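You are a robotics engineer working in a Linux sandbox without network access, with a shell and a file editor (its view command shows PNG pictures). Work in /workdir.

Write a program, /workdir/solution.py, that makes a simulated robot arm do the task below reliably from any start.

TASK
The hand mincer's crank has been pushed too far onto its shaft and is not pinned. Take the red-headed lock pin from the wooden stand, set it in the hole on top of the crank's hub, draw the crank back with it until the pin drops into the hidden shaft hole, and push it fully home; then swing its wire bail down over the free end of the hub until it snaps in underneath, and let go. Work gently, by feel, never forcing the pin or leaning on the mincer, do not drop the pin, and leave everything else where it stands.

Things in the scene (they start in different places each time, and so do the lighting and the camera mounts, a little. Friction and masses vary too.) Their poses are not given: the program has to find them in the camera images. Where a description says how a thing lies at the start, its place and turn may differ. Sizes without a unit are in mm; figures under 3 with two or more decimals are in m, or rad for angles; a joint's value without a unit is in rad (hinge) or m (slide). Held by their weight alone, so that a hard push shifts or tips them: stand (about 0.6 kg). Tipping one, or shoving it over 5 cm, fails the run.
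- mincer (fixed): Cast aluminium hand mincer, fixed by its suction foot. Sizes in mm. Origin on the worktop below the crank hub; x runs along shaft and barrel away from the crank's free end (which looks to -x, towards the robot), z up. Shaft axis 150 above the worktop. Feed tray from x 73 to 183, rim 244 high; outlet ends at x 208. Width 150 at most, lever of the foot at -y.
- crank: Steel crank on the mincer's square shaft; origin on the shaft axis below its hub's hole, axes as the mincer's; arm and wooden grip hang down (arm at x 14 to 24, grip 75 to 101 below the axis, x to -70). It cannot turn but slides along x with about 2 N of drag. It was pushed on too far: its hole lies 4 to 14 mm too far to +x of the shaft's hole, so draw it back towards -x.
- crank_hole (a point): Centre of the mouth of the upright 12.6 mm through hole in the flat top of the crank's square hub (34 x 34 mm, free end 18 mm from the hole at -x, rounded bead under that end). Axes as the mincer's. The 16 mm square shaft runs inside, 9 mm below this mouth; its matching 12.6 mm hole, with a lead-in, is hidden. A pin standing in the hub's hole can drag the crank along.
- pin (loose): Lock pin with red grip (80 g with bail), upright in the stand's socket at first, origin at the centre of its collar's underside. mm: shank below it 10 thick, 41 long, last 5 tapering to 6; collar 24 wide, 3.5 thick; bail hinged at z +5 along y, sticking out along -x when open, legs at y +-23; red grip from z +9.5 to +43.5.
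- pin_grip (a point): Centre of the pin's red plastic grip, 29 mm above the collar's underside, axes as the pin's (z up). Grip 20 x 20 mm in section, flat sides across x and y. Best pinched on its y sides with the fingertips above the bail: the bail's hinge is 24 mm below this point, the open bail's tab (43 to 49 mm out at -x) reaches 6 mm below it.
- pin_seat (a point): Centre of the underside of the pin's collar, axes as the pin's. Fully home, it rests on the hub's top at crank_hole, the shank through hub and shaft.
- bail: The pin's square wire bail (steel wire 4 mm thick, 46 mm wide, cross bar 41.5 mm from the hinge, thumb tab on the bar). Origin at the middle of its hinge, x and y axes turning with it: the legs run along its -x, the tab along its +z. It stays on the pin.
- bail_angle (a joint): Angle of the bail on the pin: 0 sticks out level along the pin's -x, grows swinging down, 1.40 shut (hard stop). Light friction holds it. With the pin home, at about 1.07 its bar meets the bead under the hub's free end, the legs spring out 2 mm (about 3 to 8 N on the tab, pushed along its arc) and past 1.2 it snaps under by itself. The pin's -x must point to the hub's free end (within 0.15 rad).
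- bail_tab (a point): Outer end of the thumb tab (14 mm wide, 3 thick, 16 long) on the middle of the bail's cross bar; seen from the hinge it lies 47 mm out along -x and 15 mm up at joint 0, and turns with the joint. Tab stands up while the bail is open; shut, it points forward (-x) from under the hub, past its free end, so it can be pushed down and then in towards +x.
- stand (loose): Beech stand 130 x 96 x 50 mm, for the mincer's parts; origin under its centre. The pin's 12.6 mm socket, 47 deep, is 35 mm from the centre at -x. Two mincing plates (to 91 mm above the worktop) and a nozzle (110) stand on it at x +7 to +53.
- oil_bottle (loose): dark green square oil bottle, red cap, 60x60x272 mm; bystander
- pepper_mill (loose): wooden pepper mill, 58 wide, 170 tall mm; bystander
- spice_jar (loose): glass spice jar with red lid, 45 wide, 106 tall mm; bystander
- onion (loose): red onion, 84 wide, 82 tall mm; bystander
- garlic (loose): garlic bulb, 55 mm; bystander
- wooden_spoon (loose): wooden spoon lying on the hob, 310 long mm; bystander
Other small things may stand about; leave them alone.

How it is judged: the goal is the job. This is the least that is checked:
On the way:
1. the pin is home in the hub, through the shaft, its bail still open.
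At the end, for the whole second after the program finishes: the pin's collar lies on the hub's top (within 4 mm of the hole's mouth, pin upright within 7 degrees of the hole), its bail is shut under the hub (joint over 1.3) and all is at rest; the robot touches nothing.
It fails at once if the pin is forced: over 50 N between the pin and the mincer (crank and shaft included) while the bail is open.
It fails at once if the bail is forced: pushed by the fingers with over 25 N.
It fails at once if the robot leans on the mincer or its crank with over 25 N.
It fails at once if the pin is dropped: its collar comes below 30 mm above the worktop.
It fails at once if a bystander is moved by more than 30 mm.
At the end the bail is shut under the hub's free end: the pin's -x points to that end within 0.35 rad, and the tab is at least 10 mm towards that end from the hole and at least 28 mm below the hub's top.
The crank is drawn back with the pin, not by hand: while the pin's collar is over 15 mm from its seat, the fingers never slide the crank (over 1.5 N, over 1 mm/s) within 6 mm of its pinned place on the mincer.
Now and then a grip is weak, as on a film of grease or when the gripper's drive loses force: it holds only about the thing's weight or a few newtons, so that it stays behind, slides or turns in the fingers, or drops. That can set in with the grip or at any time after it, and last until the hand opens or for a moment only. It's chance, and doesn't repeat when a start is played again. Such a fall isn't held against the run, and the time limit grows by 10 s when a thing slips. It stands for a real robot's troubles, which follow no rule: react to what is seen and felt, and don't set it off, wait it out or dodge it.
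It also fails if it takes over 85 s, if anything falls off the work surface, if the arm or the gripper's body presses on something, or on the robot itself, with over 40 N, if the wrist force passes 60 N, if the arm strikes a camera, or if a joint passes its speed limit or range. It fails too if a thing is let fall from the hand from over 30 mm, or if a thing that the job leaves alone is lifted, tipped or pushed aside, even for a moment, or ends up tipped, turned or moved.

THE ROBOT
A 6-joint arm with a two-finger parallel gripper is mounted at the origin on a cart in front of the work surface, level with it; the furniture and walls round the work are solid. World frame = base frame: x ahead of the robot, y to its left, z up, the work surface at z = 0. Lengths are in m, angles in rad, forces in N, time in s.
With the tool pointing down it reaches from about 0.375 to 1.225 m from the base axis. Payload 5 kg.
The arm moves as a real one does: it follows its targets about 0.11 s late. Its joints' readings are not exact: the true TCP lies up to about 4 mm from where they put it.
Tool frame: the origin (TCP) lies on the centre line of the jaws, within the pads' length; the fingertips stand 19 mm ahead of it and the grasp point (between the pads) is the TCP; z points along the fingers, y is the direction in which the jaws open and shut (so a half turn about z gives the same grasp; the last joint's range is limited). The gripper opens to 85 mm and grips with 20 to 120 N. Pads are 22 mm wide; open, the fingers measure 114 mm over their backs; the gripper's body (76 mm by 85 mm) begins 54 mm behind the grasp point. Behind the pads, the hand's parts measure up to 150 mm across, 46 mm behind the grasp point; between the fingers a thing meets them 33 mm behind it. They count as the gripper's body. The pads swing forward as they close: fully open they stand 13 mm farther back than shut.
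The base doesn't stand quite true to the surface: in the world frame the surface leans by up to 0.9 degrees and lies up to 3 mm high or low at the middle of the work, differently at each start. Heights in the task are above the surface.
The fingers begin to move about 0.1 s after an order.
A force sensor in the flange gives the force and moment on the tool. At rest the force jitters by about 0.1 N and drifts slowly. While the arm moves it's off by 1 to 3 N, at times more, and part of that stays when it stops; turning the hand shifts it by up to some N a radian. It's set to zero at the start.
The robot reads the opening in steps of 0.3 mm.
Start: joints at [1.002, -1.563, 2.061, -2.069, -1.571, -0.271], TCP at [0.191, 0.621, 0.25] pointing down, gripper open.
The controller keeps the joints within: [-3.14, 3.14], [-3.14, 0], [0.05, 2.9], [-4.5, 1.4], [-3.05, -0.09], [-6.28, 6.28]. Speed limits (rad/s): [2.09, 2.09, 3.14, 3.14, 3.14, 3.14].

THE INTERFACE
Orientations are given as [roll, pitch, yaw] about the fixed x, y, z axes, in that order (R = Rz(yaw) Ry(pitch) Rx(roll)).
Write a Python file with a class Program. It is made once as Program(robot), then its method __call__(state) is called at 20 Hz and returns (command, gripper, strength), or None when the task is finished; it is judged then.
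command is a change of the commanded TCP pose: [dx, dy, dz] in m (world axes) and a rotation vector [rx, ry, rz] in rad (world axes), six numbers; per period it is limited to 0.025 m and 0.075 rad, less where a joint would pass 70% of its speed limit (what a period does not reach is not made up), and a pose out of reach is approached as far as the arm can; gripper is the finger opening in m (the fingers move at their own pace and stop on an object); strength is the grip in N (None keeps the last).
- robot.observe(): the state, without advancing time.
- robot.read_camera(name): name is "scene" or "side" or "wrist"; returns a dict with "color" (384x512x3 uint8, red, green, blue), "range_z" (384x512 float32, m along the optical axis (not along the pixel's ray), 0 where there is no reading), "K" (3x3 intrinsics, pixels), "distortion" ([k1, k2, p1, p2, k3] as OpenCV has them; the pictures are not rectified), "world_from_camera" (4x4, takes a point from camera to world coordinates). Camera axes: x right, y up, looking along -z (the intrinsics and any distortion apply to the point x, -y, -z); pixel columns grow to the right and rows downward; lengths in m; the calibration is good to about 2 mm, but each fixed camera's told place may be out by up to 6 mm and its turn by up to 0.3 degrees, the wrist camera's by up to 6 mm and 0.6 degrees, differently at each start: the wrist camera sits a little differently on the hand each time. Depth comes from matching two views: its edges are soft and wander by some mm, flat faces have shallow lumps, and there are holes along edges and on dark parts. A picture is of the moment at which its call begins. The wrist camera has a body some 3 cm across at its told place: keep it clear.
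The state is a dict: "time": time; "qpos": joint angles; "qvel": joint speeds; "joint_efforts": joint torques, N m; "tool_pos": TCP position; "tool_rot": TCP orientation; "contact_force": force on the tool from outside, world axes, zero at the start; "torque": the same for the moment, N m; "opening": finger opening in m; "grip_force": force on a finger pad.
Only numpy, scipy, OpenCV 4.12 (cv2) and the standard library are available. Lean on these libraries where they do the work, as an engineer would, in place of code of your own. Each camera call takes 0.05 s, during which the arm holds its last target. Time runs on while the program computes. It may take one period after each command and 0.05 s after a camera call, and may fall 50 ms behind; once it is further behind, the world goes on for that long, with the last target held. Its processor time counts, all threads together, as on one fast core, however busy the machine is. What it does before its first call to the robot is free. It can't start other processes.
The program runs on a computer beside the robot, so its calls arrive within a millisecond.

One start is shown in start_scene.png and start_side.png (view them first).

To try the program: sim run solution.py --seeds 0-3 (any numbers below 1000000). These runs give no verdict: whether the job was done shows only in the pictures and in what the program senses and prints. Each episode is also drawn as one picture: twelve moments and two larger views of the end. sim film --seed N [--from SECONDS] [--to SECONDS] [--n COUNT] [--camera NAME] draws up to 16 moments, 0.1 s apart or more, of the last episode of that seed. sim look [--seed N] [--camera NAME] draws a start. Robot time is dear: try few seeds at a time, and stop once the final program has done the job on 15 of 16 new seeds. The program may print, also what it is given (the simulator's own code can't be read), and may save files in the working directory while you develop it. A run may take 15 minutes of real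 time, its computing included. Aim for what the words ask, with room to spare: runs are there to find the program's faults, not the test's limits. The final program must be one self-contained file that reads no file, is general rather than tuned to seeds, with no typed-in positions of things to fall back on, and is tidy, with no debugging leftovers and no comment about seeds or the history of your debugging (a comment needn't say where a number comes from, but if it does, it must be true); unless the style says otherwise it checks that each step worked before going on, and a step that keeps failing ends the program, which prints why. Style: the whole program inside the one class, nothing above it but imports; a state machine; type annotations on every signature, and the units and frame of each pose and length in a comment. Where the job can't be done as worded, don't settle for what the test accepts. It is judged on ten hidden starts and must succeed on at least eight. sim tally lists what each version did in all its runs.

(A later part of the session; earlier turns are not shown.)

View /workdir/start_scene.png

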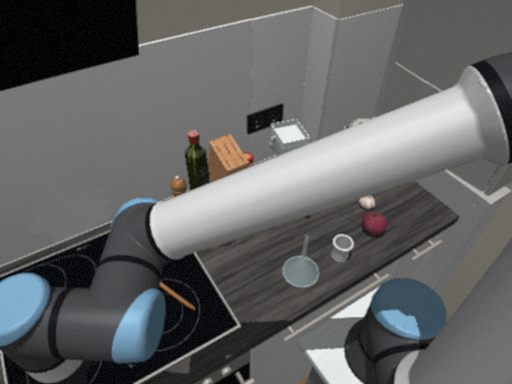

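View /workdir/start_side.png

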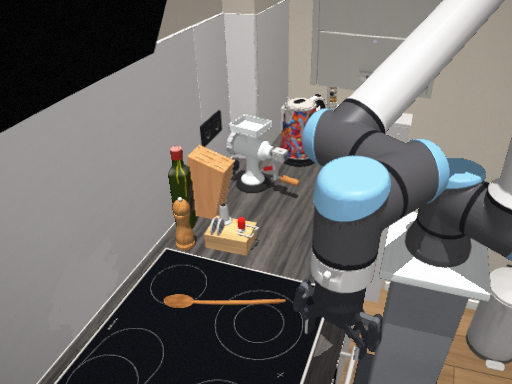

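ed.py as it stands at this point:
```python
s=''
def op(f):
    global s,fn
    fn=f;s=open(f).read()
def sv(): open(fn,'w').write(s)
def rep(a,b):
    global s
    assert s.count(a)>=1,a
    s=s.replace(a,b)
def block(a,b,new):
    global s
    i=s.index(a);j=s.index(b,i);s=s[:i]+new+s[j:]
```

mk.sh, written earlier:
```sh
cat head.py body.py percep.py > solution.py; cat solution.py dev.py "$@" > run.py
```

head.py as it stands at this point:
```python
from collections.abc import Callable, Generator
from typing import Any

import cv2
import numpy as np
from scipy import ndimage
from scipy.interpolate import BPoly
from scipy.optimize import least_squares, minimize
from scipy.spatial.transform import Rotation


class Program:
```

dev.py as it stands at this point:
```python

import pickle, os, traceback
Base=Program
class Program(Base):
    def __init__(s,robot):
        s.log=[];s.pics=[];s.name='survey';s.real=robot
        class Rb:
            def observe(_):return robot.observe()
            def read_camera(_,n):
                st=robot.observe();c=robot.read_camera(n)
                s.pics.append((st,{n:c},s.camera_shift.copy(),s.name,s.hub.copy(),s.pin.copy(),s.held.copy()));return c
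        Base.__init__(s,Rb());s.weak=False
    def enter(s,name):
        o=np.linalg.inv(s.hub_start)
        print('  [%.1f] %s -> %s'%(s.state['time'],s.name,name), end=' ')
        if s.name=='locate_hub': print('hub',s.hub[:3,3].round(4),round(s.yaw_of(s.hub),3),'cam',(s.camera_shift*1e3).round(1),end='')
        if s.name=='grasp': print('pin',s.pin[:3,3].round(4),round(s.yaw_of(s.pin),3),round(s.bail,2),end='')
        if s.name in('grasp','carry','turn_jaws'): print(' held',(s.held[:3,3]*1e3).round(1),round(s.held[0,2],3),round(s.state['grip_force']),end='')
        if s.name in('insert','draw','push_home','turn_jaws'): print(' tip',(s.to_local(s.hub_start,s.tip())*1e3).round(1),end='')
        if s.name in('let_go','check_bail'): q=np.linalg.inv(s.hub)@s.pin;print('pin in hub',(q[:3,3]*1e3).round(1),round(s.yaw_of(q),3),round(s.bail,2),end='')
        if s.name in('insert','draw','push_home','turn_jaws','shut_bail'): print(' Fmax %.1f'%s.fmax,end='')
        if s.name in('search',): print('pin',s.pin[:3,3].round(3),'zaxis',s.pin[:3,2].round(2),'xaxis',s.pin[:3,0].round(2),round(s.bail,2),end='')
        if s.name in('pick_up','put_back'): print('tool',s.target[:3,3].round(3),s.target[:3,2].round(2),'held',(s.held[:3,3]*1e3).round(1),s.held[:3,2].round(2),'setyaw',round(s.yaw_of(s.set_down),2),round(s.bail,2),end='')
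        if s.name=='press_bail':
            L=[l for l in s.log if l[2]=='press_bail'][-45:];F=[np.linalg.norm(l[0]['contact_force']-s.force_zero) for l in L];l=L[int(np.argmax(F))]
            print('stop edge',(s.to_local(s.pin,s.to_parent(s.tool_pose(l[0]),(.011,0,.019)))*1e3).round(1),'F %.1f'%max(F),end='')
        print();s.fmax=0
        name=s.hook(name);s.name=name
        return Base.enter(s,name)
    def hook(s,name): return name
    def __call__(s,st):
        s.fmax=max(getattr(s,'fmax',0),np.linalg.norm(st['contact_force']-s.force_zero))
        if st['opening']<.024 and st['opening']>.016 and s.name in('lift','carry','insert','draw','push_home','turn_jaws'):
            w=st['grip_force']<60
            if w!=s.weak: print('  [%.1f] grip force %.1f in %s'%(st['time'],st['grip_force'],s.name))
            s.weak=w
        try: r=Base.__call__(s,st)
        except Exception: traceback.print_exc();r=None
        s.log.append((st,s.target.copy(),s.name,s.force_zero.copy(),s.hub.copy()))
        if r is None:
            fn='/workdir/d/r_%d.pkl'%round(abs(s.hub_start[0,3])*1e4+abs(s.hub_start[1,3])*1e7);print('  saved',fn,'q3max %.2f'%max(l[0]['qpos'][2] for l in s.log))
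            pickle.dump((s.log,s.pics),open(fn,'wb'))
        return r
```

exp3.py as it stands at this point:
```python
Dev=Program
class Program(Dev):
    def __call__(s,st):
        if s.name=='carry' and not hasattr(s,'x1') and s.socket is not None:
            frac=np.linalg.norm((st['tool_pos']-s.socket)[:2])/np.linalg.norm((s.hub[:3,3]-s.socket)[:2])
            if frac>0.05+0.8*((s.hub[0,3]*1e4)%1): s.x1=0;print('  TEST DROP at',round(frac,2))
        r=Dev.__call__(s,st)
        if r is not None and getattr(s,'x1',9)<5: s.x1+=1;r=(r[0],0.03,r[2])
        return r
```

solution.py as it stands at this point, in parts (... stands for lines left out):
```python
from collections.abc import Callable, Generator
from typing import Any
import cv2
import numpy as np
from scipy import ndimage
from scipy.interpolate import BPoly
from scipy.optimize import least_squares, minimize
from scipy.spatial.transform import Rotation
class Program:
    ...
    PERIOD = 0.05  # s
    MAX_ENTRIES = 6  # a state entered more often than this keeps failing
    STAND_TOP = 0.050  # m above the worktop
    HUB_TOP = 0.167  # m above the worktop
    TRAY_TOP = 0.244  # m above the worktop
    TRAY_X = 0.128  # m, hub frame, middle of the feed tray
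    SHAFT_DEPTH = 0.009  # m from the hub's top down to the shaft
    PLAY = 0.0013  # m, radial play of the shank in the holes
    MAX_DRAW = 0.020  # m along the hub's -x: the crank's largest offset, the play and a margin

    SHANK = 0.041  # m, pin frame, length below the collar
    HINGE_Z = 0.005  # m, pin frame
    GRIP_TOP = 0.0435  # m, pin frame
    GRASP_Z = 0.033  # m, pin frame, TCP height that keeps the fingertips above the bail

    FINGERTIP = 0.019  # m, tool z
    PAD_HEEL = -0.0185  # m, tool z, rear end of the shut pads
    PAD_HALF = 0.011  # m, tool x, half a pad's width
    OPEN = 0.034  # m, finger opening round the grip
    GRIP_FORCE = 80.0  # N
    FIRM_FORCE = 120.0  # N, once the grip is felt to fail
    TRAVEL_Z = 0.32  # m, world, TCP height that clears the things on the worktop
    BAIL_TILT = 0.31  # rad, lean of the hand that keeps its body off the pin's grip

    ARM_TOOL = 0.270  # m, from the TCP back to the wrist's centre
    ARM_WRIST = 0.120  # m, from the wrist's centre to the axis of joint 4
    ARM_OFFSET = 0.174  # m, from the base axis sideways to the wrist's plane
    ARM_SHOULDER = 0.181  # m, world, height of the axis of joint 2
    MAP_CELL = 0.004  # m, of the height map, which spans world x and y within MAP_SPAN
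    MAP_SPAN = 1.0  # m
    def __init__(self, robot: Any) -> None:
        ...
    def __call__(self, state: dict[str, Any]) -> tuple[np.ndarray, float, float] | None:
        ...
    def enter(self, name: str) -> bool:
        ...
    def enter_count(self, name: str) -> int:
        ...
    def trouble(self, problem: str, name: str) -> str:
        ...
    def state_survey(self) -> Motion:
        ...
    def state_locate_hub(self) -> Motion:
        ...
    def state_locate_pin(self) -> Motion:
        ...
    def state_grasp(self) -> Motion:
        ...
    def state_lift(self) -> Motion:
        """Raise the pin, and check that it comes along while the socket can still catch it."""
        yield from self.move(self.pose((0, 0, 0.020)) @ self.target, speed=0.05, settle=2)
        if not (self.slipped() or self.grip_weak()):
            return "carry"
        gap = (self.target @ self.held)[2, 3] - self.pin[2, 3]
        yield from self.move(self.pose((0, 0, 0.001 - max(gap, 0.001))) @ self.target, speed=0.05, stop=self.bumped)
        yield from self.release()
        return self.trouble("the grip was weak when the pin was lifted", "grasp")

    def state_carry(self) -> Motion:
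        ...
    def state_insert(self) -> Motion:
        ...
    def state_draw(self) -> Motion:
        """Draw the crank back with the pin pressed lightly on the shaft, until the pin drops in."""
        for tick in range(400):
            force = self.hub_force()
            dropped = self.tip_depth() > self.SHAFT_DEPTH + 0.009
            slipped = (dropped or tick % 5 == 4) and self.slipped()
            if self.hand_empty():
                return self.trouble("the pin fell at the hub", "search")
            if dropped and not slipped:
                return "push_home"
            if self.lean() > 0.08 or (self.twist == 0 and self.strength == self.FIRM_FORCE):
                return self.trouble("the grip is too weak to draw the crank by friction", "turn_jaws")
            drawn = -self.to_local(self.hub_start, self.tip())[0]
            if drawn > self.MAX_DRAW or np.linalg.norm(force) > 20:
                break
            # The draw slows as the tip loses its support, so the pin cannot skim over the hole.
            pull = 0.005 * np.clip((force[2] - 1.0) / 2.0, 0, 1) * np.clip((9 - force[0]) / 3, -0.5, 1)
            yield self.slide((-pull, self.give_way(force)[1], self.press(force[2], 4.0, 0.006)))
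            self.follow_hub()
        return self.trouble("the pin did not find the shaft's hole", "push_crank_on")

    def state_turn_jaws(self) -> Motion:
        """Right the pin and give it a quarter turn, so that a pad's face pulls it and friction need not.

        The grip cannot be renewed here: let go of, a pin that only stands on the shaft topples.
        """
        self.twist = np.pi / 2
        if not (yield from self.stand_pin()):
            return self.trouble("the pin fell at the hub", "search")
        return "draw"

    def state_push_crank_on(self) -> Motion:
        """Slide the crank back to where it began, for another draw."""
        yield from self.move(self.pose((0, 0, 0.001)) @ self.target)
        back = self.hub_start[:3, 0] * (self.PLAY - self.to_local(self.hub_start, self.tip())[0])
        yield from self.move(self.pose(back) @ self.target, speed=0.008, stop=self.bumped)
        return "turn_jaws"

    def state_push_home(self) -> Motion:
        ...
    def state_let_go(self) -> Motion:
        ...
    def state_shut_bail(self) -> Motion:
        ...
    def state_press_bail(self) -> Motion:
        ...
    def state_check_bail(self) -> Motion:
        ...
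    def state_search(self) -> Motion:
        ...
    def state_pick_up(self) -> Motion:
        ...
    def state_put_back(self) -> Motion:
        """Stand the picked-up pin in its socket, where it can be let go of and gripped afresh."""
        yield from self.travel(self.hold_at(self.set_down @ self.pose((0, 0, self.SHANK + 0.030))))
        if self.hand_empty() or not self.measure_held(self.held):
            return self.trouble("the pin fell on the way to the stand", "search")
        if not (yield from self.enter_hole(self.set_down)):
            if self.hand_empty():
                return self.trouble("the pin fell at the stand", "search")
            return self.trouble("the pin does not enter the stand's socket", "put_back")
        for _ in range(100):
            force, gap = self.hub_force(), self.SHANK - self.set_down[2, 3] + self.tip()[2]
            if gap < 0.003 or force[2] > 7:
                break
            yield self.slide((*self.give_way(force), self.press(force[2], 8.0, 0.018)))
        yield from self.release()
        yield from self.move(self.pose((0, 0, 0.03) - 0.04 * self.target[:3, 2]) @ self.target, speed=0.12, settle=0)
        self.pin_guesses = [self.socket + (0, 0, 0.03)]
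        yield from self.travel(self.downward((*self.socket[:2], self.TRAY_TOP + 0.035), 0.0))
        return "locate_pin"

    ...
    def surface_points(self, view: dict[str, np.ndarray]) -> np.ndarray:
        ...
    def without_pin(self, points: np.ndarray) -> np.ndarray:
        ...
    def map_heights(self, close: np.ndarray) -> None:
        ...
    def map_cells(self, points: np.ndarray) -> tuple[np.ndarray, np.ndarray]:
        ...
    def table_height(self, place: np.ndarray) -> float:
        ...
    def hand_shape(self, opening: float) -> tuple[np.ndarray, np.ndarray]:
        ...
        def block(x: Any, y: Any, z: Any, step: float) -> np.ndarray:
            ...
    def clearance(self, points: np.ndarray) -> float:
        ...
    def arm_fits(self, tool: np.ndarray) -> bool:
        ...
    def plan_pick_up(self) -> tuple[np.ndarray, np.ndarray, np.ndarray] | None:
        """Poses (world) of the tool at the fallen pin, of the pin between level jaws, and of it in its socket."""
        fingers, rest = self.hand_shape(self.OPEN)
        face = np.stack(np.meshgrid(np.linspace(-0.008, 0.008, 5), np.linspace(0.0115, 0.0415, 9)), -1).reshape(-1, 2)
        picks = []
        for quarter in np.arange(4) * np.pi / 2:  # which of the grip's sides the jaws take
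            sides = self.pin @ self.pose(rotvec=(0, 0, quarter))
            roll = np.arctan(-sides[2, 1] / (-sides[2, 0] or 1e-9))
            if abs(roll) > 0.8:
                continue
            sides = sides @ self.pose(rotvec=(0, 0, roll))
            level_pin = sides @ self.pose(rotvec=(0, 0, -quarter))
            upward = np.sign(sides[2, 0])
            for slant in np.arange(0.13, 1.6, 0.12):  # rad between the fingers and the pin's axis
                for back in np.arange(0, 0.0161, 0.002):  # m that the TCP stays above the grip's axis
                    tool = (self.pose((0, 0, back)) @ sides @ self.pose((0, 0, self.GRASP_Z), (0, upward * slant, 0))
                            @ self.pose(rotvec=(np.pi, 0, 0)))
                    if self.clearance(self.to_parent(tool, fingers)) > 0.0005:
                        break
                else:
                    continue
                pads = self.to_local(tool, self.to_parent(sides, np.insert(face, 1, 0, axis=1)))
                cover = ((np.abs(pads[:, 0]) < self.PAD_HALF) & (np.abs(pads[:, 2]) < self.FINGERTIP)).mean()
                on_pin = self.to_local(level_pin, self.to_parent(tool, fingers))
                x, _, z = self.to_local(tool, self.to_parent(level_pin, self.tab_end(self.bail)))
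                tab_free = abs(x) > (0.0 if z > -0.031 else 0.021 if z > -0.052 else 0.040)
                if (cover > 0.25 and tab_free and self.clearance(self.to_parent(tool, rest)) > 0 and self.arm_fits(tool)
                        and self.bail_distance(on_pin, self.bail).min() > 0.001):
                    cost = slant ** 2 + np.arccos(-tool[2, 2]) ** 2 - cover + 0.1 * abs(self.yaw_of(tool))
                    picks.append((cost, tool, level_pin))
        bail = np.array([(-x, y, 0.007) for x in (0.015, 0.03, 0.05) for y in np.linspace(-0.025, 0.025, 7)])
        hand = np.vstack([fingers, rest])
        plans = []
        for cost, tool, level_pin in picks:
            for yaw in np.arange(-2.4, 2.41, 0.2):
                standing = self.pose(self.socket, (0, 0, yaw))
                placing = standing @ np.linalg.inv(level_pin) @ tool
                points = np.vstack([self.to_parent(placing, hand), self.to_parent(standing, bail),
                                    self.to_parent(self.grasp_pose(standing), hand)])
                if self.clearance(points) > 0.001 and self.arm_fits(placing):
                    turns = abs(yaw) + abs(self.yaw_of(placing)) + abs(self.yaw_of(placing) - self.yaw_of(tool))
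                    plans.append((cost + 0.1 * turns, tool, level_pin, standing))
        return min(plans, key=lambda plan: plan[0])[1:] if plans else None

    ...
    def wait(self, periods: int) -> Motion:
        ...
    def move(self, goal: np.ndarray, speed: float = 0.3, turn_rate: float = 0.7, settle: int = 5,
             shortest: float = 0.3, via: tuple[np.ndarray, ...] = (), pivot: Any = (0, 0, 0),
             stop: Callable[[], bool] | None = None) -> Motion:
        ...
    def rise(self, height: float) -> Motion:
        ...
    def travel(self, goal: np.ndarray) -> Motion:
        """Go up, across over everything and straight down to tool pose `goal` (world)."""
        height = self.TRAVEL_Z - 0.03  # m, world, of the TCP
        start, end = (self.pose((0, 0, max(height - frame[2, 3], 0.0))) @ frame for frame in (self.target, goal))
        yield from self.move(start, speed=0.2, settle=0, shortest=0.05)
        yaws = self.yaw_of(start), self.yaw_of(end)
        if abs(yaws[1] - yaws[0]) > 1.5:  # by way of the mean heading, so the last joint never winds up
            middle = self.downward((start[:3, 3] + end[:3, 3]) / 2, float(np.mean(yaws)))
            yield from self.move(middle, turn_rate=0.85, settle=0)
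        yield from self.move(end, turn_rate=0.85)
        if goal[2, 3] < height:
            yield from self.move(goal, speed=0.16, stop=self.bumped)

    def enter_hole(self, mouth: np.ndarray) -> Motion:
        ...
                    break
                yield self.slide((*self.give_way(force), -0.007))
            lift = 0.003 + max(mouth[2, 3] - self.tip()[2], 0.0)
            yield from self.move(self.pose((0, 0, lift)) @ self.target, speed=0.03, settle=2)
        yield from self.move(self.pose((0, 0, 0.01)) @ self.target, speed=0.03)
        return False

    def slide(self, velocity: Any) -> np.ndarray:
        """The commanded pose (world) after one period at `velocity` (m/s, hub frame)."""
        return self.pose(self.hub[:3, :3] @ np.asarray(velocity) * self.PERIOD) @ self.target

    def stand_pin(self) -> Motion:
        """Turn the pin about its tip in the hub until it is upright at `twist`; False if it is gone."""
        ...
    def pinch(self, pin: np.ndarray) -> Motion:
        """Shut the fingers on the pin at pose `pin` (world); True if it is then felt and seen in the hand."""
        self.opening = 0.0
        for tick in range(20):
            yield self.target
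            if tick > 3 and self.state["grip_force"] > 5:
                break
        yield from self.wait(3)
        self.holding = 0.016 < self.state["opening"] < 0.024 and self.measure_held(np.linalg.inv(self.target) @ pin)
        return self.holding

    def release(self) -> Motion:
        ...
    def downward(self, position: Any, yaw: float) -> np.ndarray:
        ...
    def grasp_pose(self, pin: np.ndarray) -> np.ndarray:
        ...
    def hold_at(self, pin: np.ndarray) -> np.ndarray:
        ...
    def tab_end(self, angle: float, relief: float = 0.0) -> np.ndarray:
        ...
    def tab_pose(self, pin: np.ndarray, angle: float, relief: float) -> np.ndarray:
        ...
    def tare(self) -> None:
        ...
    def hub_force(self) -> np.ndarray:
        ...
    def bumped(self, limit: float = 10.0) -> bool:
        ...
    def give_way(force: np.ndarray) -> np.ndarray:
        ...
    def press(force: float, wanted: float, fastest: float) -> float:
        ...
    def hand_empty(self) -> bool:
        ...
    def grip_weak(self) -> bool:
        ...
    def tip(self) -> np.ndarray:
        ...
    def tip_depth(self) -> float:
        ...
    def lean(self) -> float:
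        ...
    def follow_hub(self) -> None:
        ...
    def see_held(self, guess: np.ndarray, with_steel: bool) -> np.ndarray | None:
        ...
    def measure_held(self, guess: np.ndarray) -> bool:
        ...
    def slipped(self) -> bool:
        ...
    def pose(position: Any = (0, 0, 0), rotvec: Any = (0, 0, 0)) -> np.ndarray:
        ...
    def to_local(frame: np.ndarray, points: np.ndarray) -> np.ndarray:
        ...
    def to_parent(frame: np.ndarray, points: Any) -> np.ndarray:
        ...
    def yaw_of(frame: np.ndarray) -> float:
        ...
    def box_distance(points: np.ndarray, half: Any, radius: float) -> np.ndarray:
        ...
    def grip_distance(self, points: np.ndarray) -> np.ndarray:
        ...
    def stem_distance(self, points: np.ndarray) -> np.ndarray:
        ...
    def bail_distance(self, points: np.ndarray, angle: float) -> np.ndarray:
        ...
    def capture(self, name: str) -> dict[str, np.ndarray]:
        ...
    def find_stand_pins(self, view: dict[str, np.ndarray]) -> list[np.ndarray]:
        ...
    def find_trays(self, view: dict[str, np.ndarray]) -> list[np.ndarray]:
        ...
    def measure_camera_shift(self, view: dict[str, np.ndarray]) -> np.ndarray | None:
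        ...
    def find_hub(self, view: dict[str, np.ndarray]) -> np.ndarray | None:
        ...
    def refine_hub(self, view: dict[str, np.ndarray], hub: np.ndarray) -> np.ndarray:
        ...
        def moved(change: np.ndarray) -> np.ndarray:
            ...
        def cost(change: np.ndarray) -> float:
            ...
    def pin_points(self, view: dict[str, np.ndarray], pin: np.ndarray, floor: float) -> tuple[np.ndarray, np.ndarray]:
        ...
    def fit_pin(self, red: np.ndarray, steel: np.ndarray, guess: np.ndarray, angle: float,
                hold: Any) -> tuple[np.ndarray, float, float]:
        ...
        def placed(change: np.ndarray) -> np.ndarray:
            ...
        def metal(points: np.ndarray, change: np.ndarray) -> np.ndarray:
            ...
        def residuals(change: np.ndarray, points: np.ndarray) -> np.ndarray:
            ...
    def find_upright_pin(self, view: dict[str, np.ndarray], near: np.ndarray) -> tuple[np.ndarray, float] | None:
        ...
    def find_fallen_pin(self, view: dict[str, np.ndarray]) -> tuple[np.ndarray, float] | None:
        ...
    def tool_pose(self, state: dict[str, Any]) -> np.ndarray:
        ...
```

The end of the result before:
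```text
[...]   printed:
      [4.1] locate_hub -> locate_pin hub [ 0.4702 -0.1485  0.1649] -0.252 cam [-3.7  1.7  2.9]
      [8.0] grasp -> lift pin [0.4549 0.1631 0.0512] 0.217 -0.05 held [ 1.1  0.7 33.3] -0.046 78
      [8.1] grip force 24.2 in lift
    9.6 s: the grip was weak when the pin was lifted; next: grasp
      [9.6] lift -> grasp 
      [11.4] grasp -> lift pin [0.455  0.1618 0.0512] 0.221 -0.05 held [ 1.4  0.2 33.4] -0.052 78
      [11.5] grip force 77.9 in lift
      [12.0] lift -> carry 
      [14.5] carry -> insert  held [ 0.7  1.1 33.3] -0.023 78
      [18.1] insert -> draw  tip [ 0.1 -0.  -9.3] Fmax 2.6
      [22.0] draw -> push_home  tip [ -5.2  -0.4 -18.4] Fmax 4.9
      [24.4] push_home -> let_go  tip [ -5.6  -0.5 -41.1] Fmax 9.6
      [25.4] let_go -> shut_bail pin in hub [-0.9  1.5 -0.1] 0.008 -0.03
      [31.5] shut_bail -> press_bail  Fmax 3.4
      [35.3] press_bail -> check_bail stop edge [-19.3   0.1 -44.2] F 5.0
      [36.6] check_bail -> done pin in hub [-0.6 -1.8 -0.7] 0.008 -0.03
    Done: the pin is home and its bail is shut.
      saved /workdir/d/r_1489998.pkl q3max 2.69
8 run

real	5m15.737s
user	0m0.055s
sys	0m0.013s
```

```bash
cd /workdir; cat > t8.py <<'E'
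exec(open('h.py').read())
for fn in ('d/r_1621522.pkl','d/r_1489998.pkl'):
  p,log,pics=load(fn)
  L=[l for l in log if l[2]=='lift'][:32]
  for l in L: print(round(l[0]['time'],2),round(l[0]['grip_force'],1),round(l[0]['opening']*1e3,1),round(l[0]['tool_pos'][2]*1e3,1),round(l[1][2,3]*1e3,1),(l[0]['contact_force']-l[3]).round(1))
  for pic in pics:
    if pic[3]=='lift': V(pic);h=p.see_held(p.held,False);print(pic[0]['time'],p.held[:3,3]*1e3,h[:3,3]*1e3,h[0,2])
E
OMP_NUM_THREADS=1 python3 t8.py
```

```text
8.51 78.0 18.8 85.6 86.1 [ 0.2 -0.1  2.8]
8.61 77.9 18.8 85.6 88.0 [ 0.7 -0.2  1.8]
8.66 78.0 18.8 85.8 90.6 [-0.1 -0.4 -1.2]
8.71 78.0 18.8 86.6 93.8 [ 0.2  0.2 -2.2]
8.76 78.0 18.8 88.3 97.1 [-0.2 -0.4 -2.5]
8.81 78.0 18.8 90.7 100.2 [-0.3 -0.7 -3.2]
8.86 78.0 18.8 93.6 102.9 [ 0.  -0.1 -2.4]
8.91 78.0 18.8 96.7 104.7 [-1.  -0.1 -2.1]
8.96 78.1 18.8 99.7 105.4 [-0.4 -0.2 -1.7]
9.01 40.4 19.3 102.2 105.4 [ 0.   0.4 -0.8]
9.06 9.0 19.9 103.9 105.4 [ 0.6 -0.5 -1.5]
9.11 6.0 19.9 104.8 104.6 [ 0.6 -0.5 -1.1]
9.21 117.5 17.7 105.3 102.4 [ 0.1 -0.8 -1.6]
9.26 117.6 17.7 105.0 99.5 [ 0.1 -0.9 -1.2]
9.31 117.6 17.7 104.0 96.2 [ 0.1 -0.7 -1.8]
9.36 117.6 17.7 101.9 93.3 [ 0.1 -0.7 -1. ]
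9.41 117.6 17.7 99.3 91.1 [-0.5 -0.7 -0.7]
9.46 117.6 17.7 96.5 90.3 [ 0.1 -0.7 -1.8]
9.51 117.6 17.7 93.9 90.3 [ 0.3 -0.8 -1.8]
9.56 121.5 17.7 92.0 90.3 [-5.6 -0.7 24. ]
9.61 123.1 17.7 91.8 90.3 [-8.8  0.4 36.2]
9.66 123.2 17.7 91.8 90.3 [-8.7  0.1 37.1]
9.71 123.3 17.7 91.8 90.3 [-9.2 -0.1 37.4]
9.76 123.3 17.7 91.8 90.3 [-9.4 -0.3 37.5]
9.81 123.3 17.7 91.8 90.3 [-9.   0.  37.4]
9.86 123.3 17.7 91.8 90.3 [-9.1 -0.1 37.3]
9.91 0.0 23.7 91.2 90.3 [ 0.3 -0.7 -1. ]
9.96 0.0 31.0 90.6 90.3 [-0.3 -0.2 -0.1]
10.01 0.0 34.0 90.4 90.3 [ 0.1 -0.1 -0.2]
10.06 0.0 34.0 90.3 90.3 [ 0.4 -0.5 -0. ]
11.96 78.0 18.8 85.7 86.2 [0.1 0.4 3.5]
12.06 77.9 18.8 85.7 88.0 [0.8 0.3 1.7]
9.1083 [ 0.3367 -0.5775 33.0731] [ 0.1564  0.9896 36.8336] -0.006158765070176974
12.5583 [ 0.2271 -0.6184 33.2043] [ 0.3051  0.5396 33.6785] -0.0005033994054326142
8.03 77.9 18.8 84.4 84.9 [-0.9  0.3  4.4]
8.12 24.2 19.6 84.4 86.7 [-0.3  0.9 -0.7]
8.18 4.3 19.9 84.5 89.4 [-0.2  0.2 -0.9]
8.22 2.4 19.9 85.4 92.5 [-0.5  0.1 -1.3]
8.28 2.2 19.9 87.1 95.9 [-0.2  0.6 -0.9]
8.32 2.2 19.9 89.5 99.0 [-1.   0.  -1.4]
8.38 2.1 19.9 92.4 101.7 [-0.3 -0.5 -1.8]
8.43 2.0 19.9 95.5 103.5 [-0.9 -0.8 -2.4]
8.47 1.9 19.9 98.5 104.2 [-0.9  0.5 -1.1]
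8.53 1.7 19.9 101.0 104.2 [-0.2  0.2 -0.8]
8.57 1.6 19.9 102.7 104.2 [-0.7 -0.1 -0.8]
8.62 1.8 19.9 103.6 104.2 [-0.2 -0.4 -0.9]
8.72 2.2 19.9 104.1 104.2 [-0.2  0.4 -0.7]
8.78 2.2 19.9 104.2 104.2 [-0.4  0.2 -1.1]
8.82 2.2 19.9 104.2 104.2 [-0.5  0.2 -1. ]
8.88 2.2 19.9 104.2 104.2 [-0.1  0.2 -1.2]
8.93 2.2 19.9 104.2 104.2 [ 0.1 -0.3 -1.5]
8.97 2.2 19.9 104.2 104.2 [-0.3  0.  -1.2]
9.03 2.2 19.9 104.2 104.2 [-0.3  0.  -1. ]
9.07 2.2 19.9 104.2 104.2 [-0.3  0.1 -1.2]
9.12 2.2 19.9 104.2 104.2 [-0.2 -0.  -1.2]
9.18 2.2 19.9 104.2 104.2 [-0.2  0.1 -1.7]
9.22 2.2 19.9 104.2 104.2 [-0.1 -0.1 -1.3]
9.28 2.2 19.9 104.2 104.2 [-0.6  0.4 -1. ]
9.32 2.2 19.9 104.2 104.2 [-0.4 -0.2 -1. ]
9.38 0.0 25.8 104.2 104.2 [-0.5  0.1 -1.4]
9.43 0.0 32.9 104.2 104.2 [-0.5 -0.2 -0.6]
9.47 0.0 34.0 104.2 104.2 [-0.2 -0.  -0.8]
9.53 0.0 34.0 104.2 104.2 [-0.1  0.2 -1. ]
11.38 77.9 18.8 84.4 84.9 [-1.   0.5  3.8]
11.48 77.9 18.8 84.4 86.8 [-0.4  1.4  2. ]
11.53 78.0 18.8 84.6 89.4 [-0.2  1.  -1.7]
8.625 [ 1.0735  0.7212 33.3356] [-0.3202 -0.4195 52.4738] -0.021042831543849443
11.9833 [ 1.353   0.2092 33.3566] [ 0.0638  0.2031 33.4181] -0.00998408084140872
```

```bash
cd /workdir; python3 - <<'E'
from ed import *
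op('body.py')
block("        gap = (self.target @ self.held)[2, 3] - self.pin[2, 3]",'        return self.trouble("the grip was weak when','''        yield from self.wait(3)
        self.measure_held(self.held)
        yield from self.set_in_socket(self.pin[2, 3])
''')
block("        for _ in range(100):\n            force, gap","        yield from self.move(self.pose((0, 0, 0.03) - 0.04",'''        yield from self.set_in_socket(self.set_down[2, 3])
''')
rep('''    def slide(''','''    def set_in_socket(self, height: float) -> Motion:
        """Lower the pin by feel until its collar is at `height` (m, world) or it bears, and let go."""
        self.tare()
        for _ in range(80):
            force, gap = self.hub_force(), self.tip()[2] + self.SHANK - height
            if gap < 0.0015 or force[2] > 5:
                break
            yield self.slide((*self.give_way(force), self.press(force[2], 7.0, 0.018 if gap > 0.006 else 0.007)))
        yield from self.release()

    def slide(''')
rep('''        if not (yield from self.enter_hole(self.set_down)):''','''        if not (yield from self.enter_hole(mouth)):''')
rep('''        yield from self.travel(self.hold_at(self.set_down @''','''        mouth = self.pose(self.socket, (0, 0, self.yaw_of(self.set_down)))
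        yield from self.travel(self.hold_at(mouth @''')
rep('''            for yaw in np.arange(-2.4, 2.41, 0.2):
                standing = self.pose(self.socket, (0, 0, yaw))
''','''            for yaw, short in product(np.arange(-2.4, 2.41, 0.2), (0.0, 0.014)):  # rad; m short of seated
                standing = self.pose(self.socket + (0, 0, short), (0, 0, yaw))
''')
rep("(cost + 0.1 * turns,","(cost + 0.1 * turns + 100 * short,")
rep("        for cost, tool, level_pin in picks:","        for cost, tool, level_pin in sorted(picks, key=lambda pick: pick[0])[:10]:")
rep("height = self.TRAVEL_Z - 0.03  # m, world, of the TCP","height = self.TRAVEL_Z + (0.02 if self.holding else -0.03)  # m, world, of the TCP")
rep('''            if self.lean() > 0.08 or''','''            if self.state["grip_force"] < self.LIMP_FORCE:
                return self.trouble("the grip has gone limp at the hub", "regrip")
            if self.lean() > 0.08 or''')
rep('''    TRAVEL_Z =''','''    LIMP_FORCE = 12.0  # N, below which a pad cannot pull the crank along
    TRAVEL_Z =''')
rep('''    GRIP_TOP =''','''    HINGE_TOP = 0.0095  # m, pin frame, where the fingertips meet the hinge's bosses
    GRIP_TOP =''')
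rep('''friction need not.

        The grip cannot be renewed here: let go of, a pin that only stands on the shaft topples.
        """''','''friction need not."""''')
rep('''    def state_push_crank_on(''','''    def state_regrip(self) -> Motion:
        """Renew a limp grip. A pin that only stands on the shaft topples when let go of, so the
        fingertips first slide down onto its hinge and clamp it against the shaft."""
        if not self.measure_held(self.held):
            return self.trouble("the pin fell at the hub", "search")
        self.follow_hub()
        upright = self.hub @ self.pose((0, 0, self.SHANK - self.tip_depth()), (0, 0, self.twist))
        clamp = upright @ self.pose((0, 0, self.HINGE_TOP + self.FINGERTIP), (np.pi, 0, 0))
        yield from self.move(self.pose((0, 0, 0.002)) @ clamp, speed=0.02, stop=lambda: self.bumped(5))
        for _ in range(40):
            if self.hub_force()[2] > 7:
                break
            yield self.slide((0, 0, self.press(self.hub_force()[2], 9.0, 0.005)))
        pin = self.tool_pose(self.state) @ self.pose((0, 0, self.HINGE_TOP + self.FINGERTIP), (np.pi, 0, 0))
        seen = self.see_held(np.linalg.inv(self.target) @ pin, False)
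        if seen is not None and self.hub_force()[2] > 5 and seen[2, 3] < self.HINGE_TOP + self.FINGERTIP + 0.0015:
            self.opening, self.strength, self.holding = 0.026, self.GRIP_FORCE, False
            for _ in range(5):
                yield self.slide((0, 0, self.press(self.hub_force()[2], 9.0, 0.005)))
            yield from self.pinch(pin)
        if not (yield from self.stand_pin()):
            return self.trouble("the pin fell at the hub", "search")
        return "draw"

    def state_push_crank_on(''')
sv()
op('head.py');rep("from typing","from itertools import product\nfrom typing");sv()
op('dev.py');rep("'turn_jaws'","'turn_jaws','regrip'");sv()
E
cat > exp2.py <<'E'
Dev=Program
class Program(Dev):
    def __call__(s,st):
        if s.name=='draw' and not hasattr(s,'x0'): s.x0=st['time']
        if hasattr(s,'x0') and not hasattr(s,'x1') and st['time']>s.x0+0.3: s.x1=1
        r=Dev.__call__(s,st)
        if r is not None and getattr(s,'x1',0)==1:
            if r[1]>0: s.x1=2
            else: r=(r[0],0.01995,r[2])
        if s.name=='regrip':print('   ',round(st['time'],2),round(st['opening']*1e3,1),round(st['grip_force'],1),s.hub_force().round(1),round((st['tool_pos'][2]-s.hub[2,3])*1e3,1))
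        return r
E
cat > exp3.py <<'E'
Dev=Program
class Program(Dev):
    def __call__(s,st):
        if s.name=='carry' and not hasattr(s,'x0'): s.x0=st['time']+0.55+1.2*((s.hub[0,3]*1e4)%1)
        if hasattr(s,'x0') and not hasattr(s,'x1') and st['time']>s.x0: s.x1=0;print('  TEST DROP at',st['tool_pos'].round(3))
        r=Dev.__call__(s,st)
        if r is not None and getattr(s,'x1',9)<5: s.x1+=1;r=(r[0],0.021,r[2])
        return r
E
sh mk.sh exp2.py; cp run.py run2.py; sh mk.sh exp3.py; sim run run2.py --seeds 20 > o2.txt &  sim run run.py --seeds 21-23 > o3.txt; wait; cat o2.txt o3.txt | grep -v -e '-> locate_hub' -e 'locate_pin -> grasp'
```

```text
seed 20: ran (28.02 s, 0.17 s of it while the program computed)
  peaks (forces smoothed over 0.04 s; joint_speed as a share of its limit): {'wrist_N': 6.56, 'joint_speed': 0.57}
  printed:
      [4.2] locate_hub -> locate_pin hub [ 0.4834 -0.1785  0.1692] 0.009 cam [-0.6  0.5  1.4]
      [8.0] grasp -> lift pin [0.4664 0.1395 0.0487] -0.415 -0.16 held [ 1.1  0.8 33.2] -0.043 78
      [8.6] lift -> carry 
      [11.2] carry -> insert  held [ 0.1 -0.1 33.1] -0.014 78
      [14.7] insert -> draw  tip [ 0.  -0.  -9.3] Fmax 4.0
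      [15.3] grip force 2.7 in draw
    15.3 s: the grip has gone limp at the hub; next: regrip
      [15.3] draw -> regrip  tip [-1.8  0.  -9.7] Fmax 4.6
        15.27 19.9 2.7 [0.6 0.4 1.2] 64.4
        15.37 19.9 2.7 [0.8 0.7 2. ] 64.4
        15.42 19.9 2.8 [0.7 1.1 2.6] 64.3
        15.47 19.9 3.0 [-0.6  1.1  4.5] 64.1
        15.52 19.9 3.2 [-0.7  1.3  5.7] 63.9
        15.57 19.9 3.3 [-0.6  1.4  6.3] 63.5
        15.62 19.9 3.4 [-0.8  1.2  6.6] 63.1
        15.67 19.9 3.4 [-0.3  0.8  7.1] 62.9
        15.77 19.9 2.7 [-0.3  0.4  1.7] 62.6
        15.82 19.9 2.5 [-0.3  0.4  0.6] 62.4
        15.87 19.9 2.4 [-0.2  0.  -0.1] 62.4
        15.97 19.9 2.4 [-0.2  0.1  0.2] 62.5
        16.02 19.9 2.4 [-0.4  0.8 -0.4] 62.5
        16.07 19.9 2.5 [-0.6  1.3 -0. ] 62.4
        16.12 19.9 2.5 [-0.1  0.6  0.8] 62.4
        16.17 19.9 2.5 [ 0.2  0.4 -0.1] 62.4
        16.27 19.9 2.5 [0.2 0.1 0.4] 62.4
        16.32 19.9 2.5 [0.  0.4 0.2] 62.4
        16.37 19.9 2.5 [ 0.4  0.2 -0.3] 62.4
        16.42 19.9 2.5 [ 0.2 -0.2 -0.1] 62.4
        16.47 19.9 2.5 [ 0.   0.1 -0.2] 62.4
        16.52 19.9 2.5 [0.1 0.1 0.1] 62.4
        16.57 19.9 2.4 [ 0.8  0.1 -0.6] 62.5
        16.62 19.9 2.4 [ 0.9  0.6 -0.7] 62.6
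        16.67 19.9 2.4 [ 0.9  0.6 -0.5] 62.7
        16.72 19.9 2.4 [ 0.9  0.5 -0.5] 62.8
        16.77 19.9 2.4 [ 0.4  0.5 -0.6] 62.8
      [16.8] regrip -> draw  held [-0.7  0.8 31.9] 0.008 2 tip [ -1.9  -0.2 -10.1] Fmax 7.2
    16.8 s: the grip has gone limp at the hub; next: regrip
      [16.8] draw -> regrip  tip [ -1.9  -0.2 -10.1] Fmax 0.0
        16.82 19.9 2.4 [0. 0. 0.] 62.8
        16.98 19.9 2.4 [-0.1  0.  -0.2] 62.8
        17.02 19.9 2.5 [-0.5  0.2  1. ] 62.8
        17.07 19.9 2.5 [-1.1  0.3  1.6] 62.7
        17.12 19.9 2.6 [-1.6 -0.   2. ] 62.5
        17.18 19.9 2.7 [-0.7  0.2  2.6] 62.2
        17.23 19.9 2.7 [-0.7  0.   3.1] 62.0
        17.27 19.9 2.7 [-1.3  0.1  3. ] 61.8
        17.32 19.9 2.7 [-1.1 -0.3  2.9] 61.6
        17.38 19.9 2.7 [-1.2 -0.8  3.3] 61.6
        17.43 19.9 2.7 [-1.  -0.7  2.8] 61.6
        17.48 19.9 2.7 [-1.3 -0.1  2.8] 61.6
        17.52 19.9 2.7 [-1.4 -0.3  3. ] 61.6
        17.57 19.9 2.7 [-1.2 -0.   3.2] 61.5
        17.62 19.9 2.7 [-1.3  0.1  3.1] 61.3
        17.68 19.9 2.7 [-0.9  0.2  3.3] 61.2
        17.73 19.9 2.7 [-1.6 -0.1  3.1] 61.0
        17.77 19.9 2.7 [-1.2  0.1  3.4] 60.8
        17.82 19.9 2.7 [-1.4 -0.4  2.7] 60.6
        17.88 19.9 2.7 [-1.  0.  3.] 60.4
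        17.93 19.9 2.7 [-1.  -0.1  3.3] 60.2
        17.98 19.9 2.8 [-1.4  0.   3.4] 60.1
        18.02 19.9 2.8 [-1.4 -0.3  3.2] 59.9
        18.07 19.9 2.8 [-1.2 -0.1  3.3] 59.7
        18.12 19.9 2.8 [-1.5 -0.1  3.2] 59.5
        18.18 19.9 2.8 [-1.3  0.2  3.2] 59.3
        18.23 19.9 2.8 [-1.  -0.1  3.4] 59.1
        18.27 19.9 2.8 [-1.2 -0.5  3.4] 59.0
        18.32 19.9 2.8 [-1.6 -0.1  3.2] 58.8
        18.38 19.9 3.0 [-1.5  0.5  4.7] 58.6
        18.43 19.9 3.2 [-1.7  0.6  6.3] 58.5
        18.48 19.9 3.3 [-1.4  0.8  7.1] 58.5
        18.57 19.9 3.5 [-1.6  1.6  7.6] 58.4
        18.62 19.9 3.2 [-0.8  0.9  6.1] 58.5
        18.68 19.9 2.8 [-0.3 -0.1  3.6] 58.5
        18.77 19.9 2.6 [-0.1 -0.3  1.9] 58.6
        18.82 19.9 2.6 [-0.2  0.1  1.8] 58.6
        18.88 19.9 2.5 [-0.8 -0.4  1.5] 58.5
        18.93 19.9 2.5 [-0.6 -0.5  1.3] 58.6
        18.98 19.9 2.5 [-0.1 -0.   1.3] 58.6
        19.07 19.9 2.5 [0.1 0.1 0.6] 58.6
        19.12 19.9 2.5 [-0.   0.5  0.8] 58.6
        19.18 19.9 2.5 [0.2 0.3 1.1] 58.6
        19.23 19.9 2.5 [0.4 0.5 1.1] 58.6
        19.27 19.9 2.5 [0.4 0.1 1.1] 58.6
        19.32 19.9 2.4 [0.5 0.2 0.8] 58.6
        19.38 19.9 2.4 [0.6 0.2 0.5] 58.6
        19.43 19.9 2.4 [ 0.5 -0.1  0.1] 58.8
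        19.48 19.9 2.4 [-0.   0.3  0.3] 58.9
        19.52 19.9 2.4 [-0.1  0.3  0.2] 59.0
        19.57 19.9 2.4 [0.3 0.2 0.1] 59.0
      [19.6] regrip -> draw  held [-1.6  0.8 31.6] 0.034 2 tip [ -3.5  -0.3 -13.6] Fmax 7.9
    19.6 s: the grip has gone limp at the hub; next: regrip
      [19.6] draw -> regrip  tip [ -3.5  -0.3 -13.6] Fmax 0.0
        19.62 19.9 2.4 [0. 0. 0.] 59.0
        19.73 19.9 2.4 [-0.1  0.   0.2] 59.0
        19.77 19.9 2.5 [-0.1 -0.2  0.6] 59.0
        19.82 19.9 2.5 [-0.7  0.4  1.7] 58.9
        19.88 19.9 2.5 [-0.7  0.5  1.9] 58.6
        19.93 19.9 2.6 [0.1 0.8 1.8] 58.4
        19.98 19.9 3.0 [0.6 0.4 4. ] 58.3
        20.02 19.9 3.3 [0.2 1.2 5.7] 58.3
        20.07 19.9 3.6 [-0.5  1.1  6.5] 58.3
        20.12 19.9 3.6 [-0.6  1.7  6.6] 58.3
        20.18 19.9 3.6 [-0.2  1.1  6.6] 58.3
        20.23 19.9 3.6 [-0.2  1.1  6.8] 58.3
        20.27 19.9 3.5 [-0.7  1.6  6.8] 58.3
        20.32 19.9 3.6 [-0.4  1.6  7.2] 58.2
        20.43 19.9 3.7 [-1.   1.4  6.9] 58.2
        20.48 19.9 3.3 [-0.2  1.2  5.3] 58.3
        20.52 19.9 2.9 [-0.2 -0.   3.6] 58.3
        20.62 19.9 2.7 [-0.   0.1  2.5] 58.4
        20.68 19.9 2.7 [-0.4  0.3  1.6] 58.4
        20.73 19.9 2.6 [-0.5 -0.7  1. ] 58.4
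        20.77 19.9 2.6 [-0.2 -0.2  1.1] 58.4
        20.82 19.9 2.5 [-0.7 -0.2  1.2] 58.4
        20.93 19.9 2.5 [ 0.  -0.2  0.9] 58.4
        20.98 19.9 2.5 [-0.4 -0.5  0.9] 58.4
        21.02 19.9 2.5 [-0.1 -0.2  0.6] 58.4
        21.07 19.9 2.5 [-0.5 -0.1  1. ] 58.4
        21.12 19.9 2.5 [-0.5  0.2  0.3] 58.4
        21.18 19.9 2.5 [-0.4 -0.1  0.4] 58.4
        21.23 19.9 2.3 [-0.4  0.  -0.6] 58.5
        21.27 19.9 2.3 [-0.  -0.1 -0.1] 58.6
        21.32 19.9 2.4 [-0.3 -0.  -0.2] 58.8
        21.38 19.9 2.4 [-0.6 -0.4 -0.6] 58.8
        21.43 19.9 2.4 [-0.5 -0.4 -0.6] 58.9
      [21.5] regrip -> draw  held [-1.1  0.6 31.6] 0.017 2 tip [ -3.7  -0.4 -13.7] Fmax 7.4
    21.5 s: the grip has gone limp at the hub; next: regrip
      [21.5] draw -> regrip  tip [ -3.7  -0.4 -13.7] Fmax 0.0
        21.48 19.9 2.4 [0. 0. 0.] 58.9
        21.57 19.9 2.4 [ 0.1 -0.3 -0. ] 58.9
        21.62 19.9 2.4 [0.1 0.1 0.3] 58.8
        21.68 19.9 2.5 [-0.2 -0.1  0.3] 58.7
        21.73 19.9 2.5 [0.  0.1 0.8] 58.6
        21.77 19.9 2.8 [0.  0.4 2.6] 58.4
        21.82 19.9 3.1 [-0.1  1.1  5.3] 58.3
        21.88 19.9 3.3 [-0.7  1.1  6.7] 58.2
        21.93 19.9 3.6 [-1.1  1.3  6.9] 58.2
        21.98 19.9 3.6 [-1.1  1.1  7. ] 58.2
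        22.02 19.9 3.5 [-0.9  0.9  6.8] 58.2
        22.07 19.9 3.5 [-0.8  0.9  7.1] 58.2
        22.18 19.9 3.4 [-0.7  0.9  6.9] 58.2
        22.23 19.9 3.1 [-0.5  0.3  5.3] 58.2
        22.27 19.9 2.8 [0.4 0.1 3. ] 58.3
        22.38 19.9 2.6 [0.7 0.  2. ] 58.4
        22.43 19.9 2.6 [ 0.3 -0.2  1.8] 58.4
        22.48 19.9 2.6 [ 0.1 -0.2  2.1] 58.4
        22.52 19.9 2.6 [ 0.  -0.3  2.2] 58.4
        22.57 19.9 2.5 [ 0.7 -0.2  1.5] 58.4
        22.68 19.9 2.5 [ 0.4 -0.2  1.1] 58.4
        22.73 19.9 2.5 [-0.2 -0.4  1.1] 58.4
        22.77 19.9 2.5 [-0.1 -0.6  1. ] 58.4
        22.82 19.9 2.5 [ 0.2 -0.5  0.9] 58.4
        22.88 19.9 2.5 [ 0.1 -1.   0.9] 58.4
        22.93 19.9 2.5 [-0.  -0.6  0.8] 58.4
        22.98 19.9 2.4 [ 0.1 -0.5  0.1] 58.5
        23.02 19.9 2.4 [ 0.3 -0.3 -0.2] 58.6
        23.07 19.9 2.4 [0.3 0.  0. ] 58.7
        23.12 19.9 2.4 [0.4 0.1 0.1] 58.8
        23.18 19.9 2.4 [ 0.4 -0.5 -0.5] 58.8
      [23.2] regrip -> draw  held [-0.7  0.9 31.6] 0.01 2 tip [ -3.4  -0.4 -13.7] Fmax 7.2
    23.2 s: the grip has gone limp at the hub; next: regrip
      [23.2] draw -> regrip  tip [ -3.4  -0.4 -13.7] Fmax 0.0
        23.23 19.9 2.4 [0. 0. 0.] 58.8
        23.32 19.9 2.4 [-0.1 -0.2 -0.1] 58.8
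        23.38 19.9 2.4 [-0.1 -0.5  0.7] 58.8
        23.43 19.9 2.5 [-0.2 -0.3  1.1] 58.7
        23.48 19.9 2.5 [0.1 0.1 1.1] 58.5
        23.52 19.9 2.8 [-0.3 -0.1  3.3] 58.3
        23.57 19.9 3.1 [-1.   0.8  5.4] 58.2
        23.62 19.9 3.4 [-1.2  1.3  6.5] 58.2
        23.68 19.9 3.7 [-1.6  1.2  7.3] 58.1
        23.73 19.9 3.7 [-1.8  1.1  7. ] 58.1
        23.77 19.9 3.6 [-1.5  1.1  7.1] 58.1
        23.82 19.9 3.5 [-1.3  1.   7. ] 58.1
        23.93 19.9 3.5 [-1.2  0.7  6.6] 58.1
        23.98 19.9 3.1 [-1.   0.3  4.6] 58.2
        24.02 19.9 2.8 [-0.1 -0.1  3. ] 58.3
        24.12 19.9 2.6 [ 0.1 -0.3  1.5] 58.4
        24.18 19.9 2.6 [ 0.4 -0.3  2.1] 58.4
        24.23 19.9 2.6 [-0.4 -0.   1.7] 58.4
        24.27 19.9 2.6 [ 0.4 -0.4  2.2] 58.4
        24.32 19.9 2.6 [ 0.1 -0.5  1.5] 58.3
        24.43 19.9 2.5 [ 0.1 -0.4  1.4] 58.3
        24.48 19.9 2.5 [-0.2 -0.1  1.5] 58.4
        24.52 19.9 2.5 [ 0.1 -0.   1.1] 58.4
        24.57 19.9 2.5 [ 0.  -0.2  1.1] 58.4
        24.62 19.9 2.5 [-0.1 -0.2  1.2] 58.4
        24.68 19.9 2.5 [-0.2 -0.3  0.6] 58.4
        24.73 19.9 2.4 [-0.1 -0.6  0.3] 58.4
        24.77 19.9 2.4 [-0.4 -0.   0.2] 58.6
        24.82 19.9 2.4 [-0. -0.  0.] 58.7
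        24.88 19.9 2.4 [-0.1 -0.2  0.5] 58.8
        24.93 19.9 2.4 [ 0.1 -0.5 -0. ] 58.8
      [25.0] regrip -> draw  held [-0.7  0.9 31.6] 0.008 2 tip [ -3.3  -0.5 -13.8] Fmax 7.6
    25.0 s: the grip has gone limp at the hub; next: regrip
      [25.0] draw -> regrip  tip [ -3.3  -0.5 -13.8] Fmax 0.0
        24.98 19.9 2.4 [0. 0. 0.] 58.8
        25.07 19.9 2.4 [-0.1  0.1  0.4] 58.8
        25.12 19.9 2.4 [-0.6  0.1  0.6] 58.8
        25.18 19.9 2.5 [-0.5  0.3  0.7] 58.7
        25.23 19.9 2.5 [-0.2  0.3  0.9] 58.5
        25.27 19.9 2.8 [-0.4 -0.   3.6] 58.3
        25.32 19.9 3.2 [-0.5  1.2  4.9] 58.2
        25.38 19.9 3.6 [-1.2  1.5  6.7] 58.2
        25.43 19.9 3.9 [-1.9  1.1  6.8] 58.1
        25.48 19.9 3.9 [-1.7  1.2  7.4] 58.1
        25.52 19.9 3.8 [-1.6  1.4  7.3] 58.1
        25.57 19.9 3.8 [-1.7  1.1  7.3] 58.1
        25.68 19.9 3.7 [-1.6  1.   6.9] 58.1
        25.73 19.9 3.3 [-1.2  0.8  5.3] 58.2
        25.77 19.9 2.9 [-0.3  0.4  3.1] 58.3
        25.88 19.9 2.6 [-0.3 -0.2  1.8] 58.3
        25.93 19.9 2.7 [-0.6  0.1  2.2] 58.3
        25.98 19.9 2.6 [-0.5  0.5  2.4] 58.3
        26.02 19.9 2.6 [-0.2 -0.2  2.4] 58.3
        26.07 19.9 2.6 [-0.6 -0.3  1.7] 58.3
        26.18 19.9 2.6 [-0.4 -0.3  1.6] 58.3
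        26.23 19.9 2.5 [-0.7 -0.2  1.7] 58.3
        26.27 19.9 2.5 [-0.6 -0.2  1.6] 58.4
        26.32 19.9 2.5 [ 0.  -0.5  1.4] 58.3
        26.38 19.9 2.5 [-0.2 -0.8  0.9] 58.4
        26.43 19.9 2.4 [-0.2 -0.4  1.2] 58.4
        26.48 19.9 2.3 [-0.2 -0.1 -0.2] 58.4
        26.52 19.9 2.3 [ 0.  -0.3  0. ] 58.6
        26.57 19.9 2.3 [-0.1  0.1  0.2] 58.7
        26.62 19.9 2.3 [ 0.2 -0.1  0.2] 58.7
        26.68 19.9 2.3 [ 0.1 -0.   0.3] 58.8
      [26.7] regrip -> draw  held [-0.7  1.  31.5] 0.01 2 tip [ -3.4  -0.6 -13.7] Fmax 7.7
    Giving up: the grip has gone limp at the hub.
      saved /workdir/d/r_1789751.pkl q3max 2.50
seed 20 drawn, picture: /workdir/pics/film_20_20.png
1 run
seed 21: stopped at 27.31 s: the arm or the gripper's body pressed on something with over 40 N (arm wrist1 on funnel_near1_c0) (27.31 s, 0.62 s of it while the program computed)
  peaks (forces smoothed over 0.04 s; joint_speed as a share of its limit): {'wrist_N': 7.38, 'joint_speed': 0.5}
  printed:
      [3.9] locate_hub -> locate_pin hub [ 0.5231 -0.0659  0.1694] 0.04 cam [-2.1  0.5  0.5]
      [7.5] grasp -> lift pin [0.5241 0.1763 0.0506] 0.185 0.01 held [-0.3  0.1 33.3] 0.005 78
      [8.1] lift -> carry 
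      TEST DROP at [0.524 0.166 0.224]
      [9.2] grip force 0.1 in carry
    9.5 s: the pin fell on the way; next: search
      [9.5] carry -> search  held [-0.3  0.1 33.3] 0.005 0
      [12.3] search -> pick_up pin [0.38  0.059 0.015] zaxis [ 0.76  0.64 -0.06] xaxis [-0.03 -0.06 -1.  ] 0.15
      [18.2] pick_up -> put_back tool [0.406 0.078 0.045] [-0.4  -0.33 -0.86] held [-21.2   0.3  29.5] [ 0.89  0.01 -0.46] setyaw 1.0 0.15
seed 22: ran (14.29 s, 0.44 s of it while the program computed)
  peaks (forces smoothed over 0.04 s; joint_speed as a share of its limit): {'wrist_N': 5.34, 'joint_speed': 0.56}
  printed:
      [4.2] locate_hub -> locate_pin hub [ 0.4967 -0.1569  0.166 ] 0.081 cam [ 2.1 -0.1 -2.8]
      [8.1] grasp -> lift pin [0.5322 0.1673 0.0473] -0.134 0.0 held [-0.1  0.1 33.2] -0.007 78
      [8.7] lift -> carry 
      TEST DROP at [0.525 0.098 0.259]
      [10.2] grip force 0.0 in carry
    10.6 s: the pin fell on the way; next: search
      [10.6] carry -> search  held [-0.1  0.1 33.2] -0.007 0
      [12.9] search -> pick_up pin [ 0.469 -0.088  0.025] zaxis [-0.71  0.61 -0.35] xaxis [-0.67 -0.74  0.07] 0.14
    12.9 s: the fallen pin lies where the hand cannot get at it; next: failed
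      [12.9] pick_up -> failed tool [ 0.419 -0.088  0.29 ] [-0. -0. -1.] held [-0.1  0.1 33.2] [-0.01  0.   -1.  ] setyaw 0.0 0.14
    Giving up: the fallen pin lies where the hand cannot get at it.
      saved /workdir/d/r_1573902.pkl q3max 2.38
seed 23: stopped at 15.58 s: the arm or the gripper's body pressed on something with over 40 N (gripper body on boiler_c0) (15.58 s, 1.38 s of it while the program computed)
  peaks (forces smoothed over 0.04 s; joint_speed as a share of its limit): {'wrist_N': 76.64, 'joint_speed': 0.54}
  printed:
      [4.0] locate_hub -> locate_pin hub [ 0.5034 -0.1084  0.1705] -0.2 cam [0.9 0.1 4.1]
      [7.8] grasp -> lift pin [0.4671 0.1267 0.0513] -0.085 0.02 held [ 0.2  0.9 33.2] -0.007 78
      [8.4] lift -> carry 
      TEST DROP at [0.469 0.115 0.229]
      [9.4] grip force 0.1 in carry
    9.8 s: the pin fell on the way; next: search
      [9.8] carry -> search  held [ 0.2  0.9 33.2] -0.007 0
seed 21 drawn, picture: /workdir/pics/film_22_21.png
seed 22 drawn, picture: /workdir/pics/film_22_22.png
seed 23 drawn, picture: /workdir/pics/film_22_23.png
3 run
```

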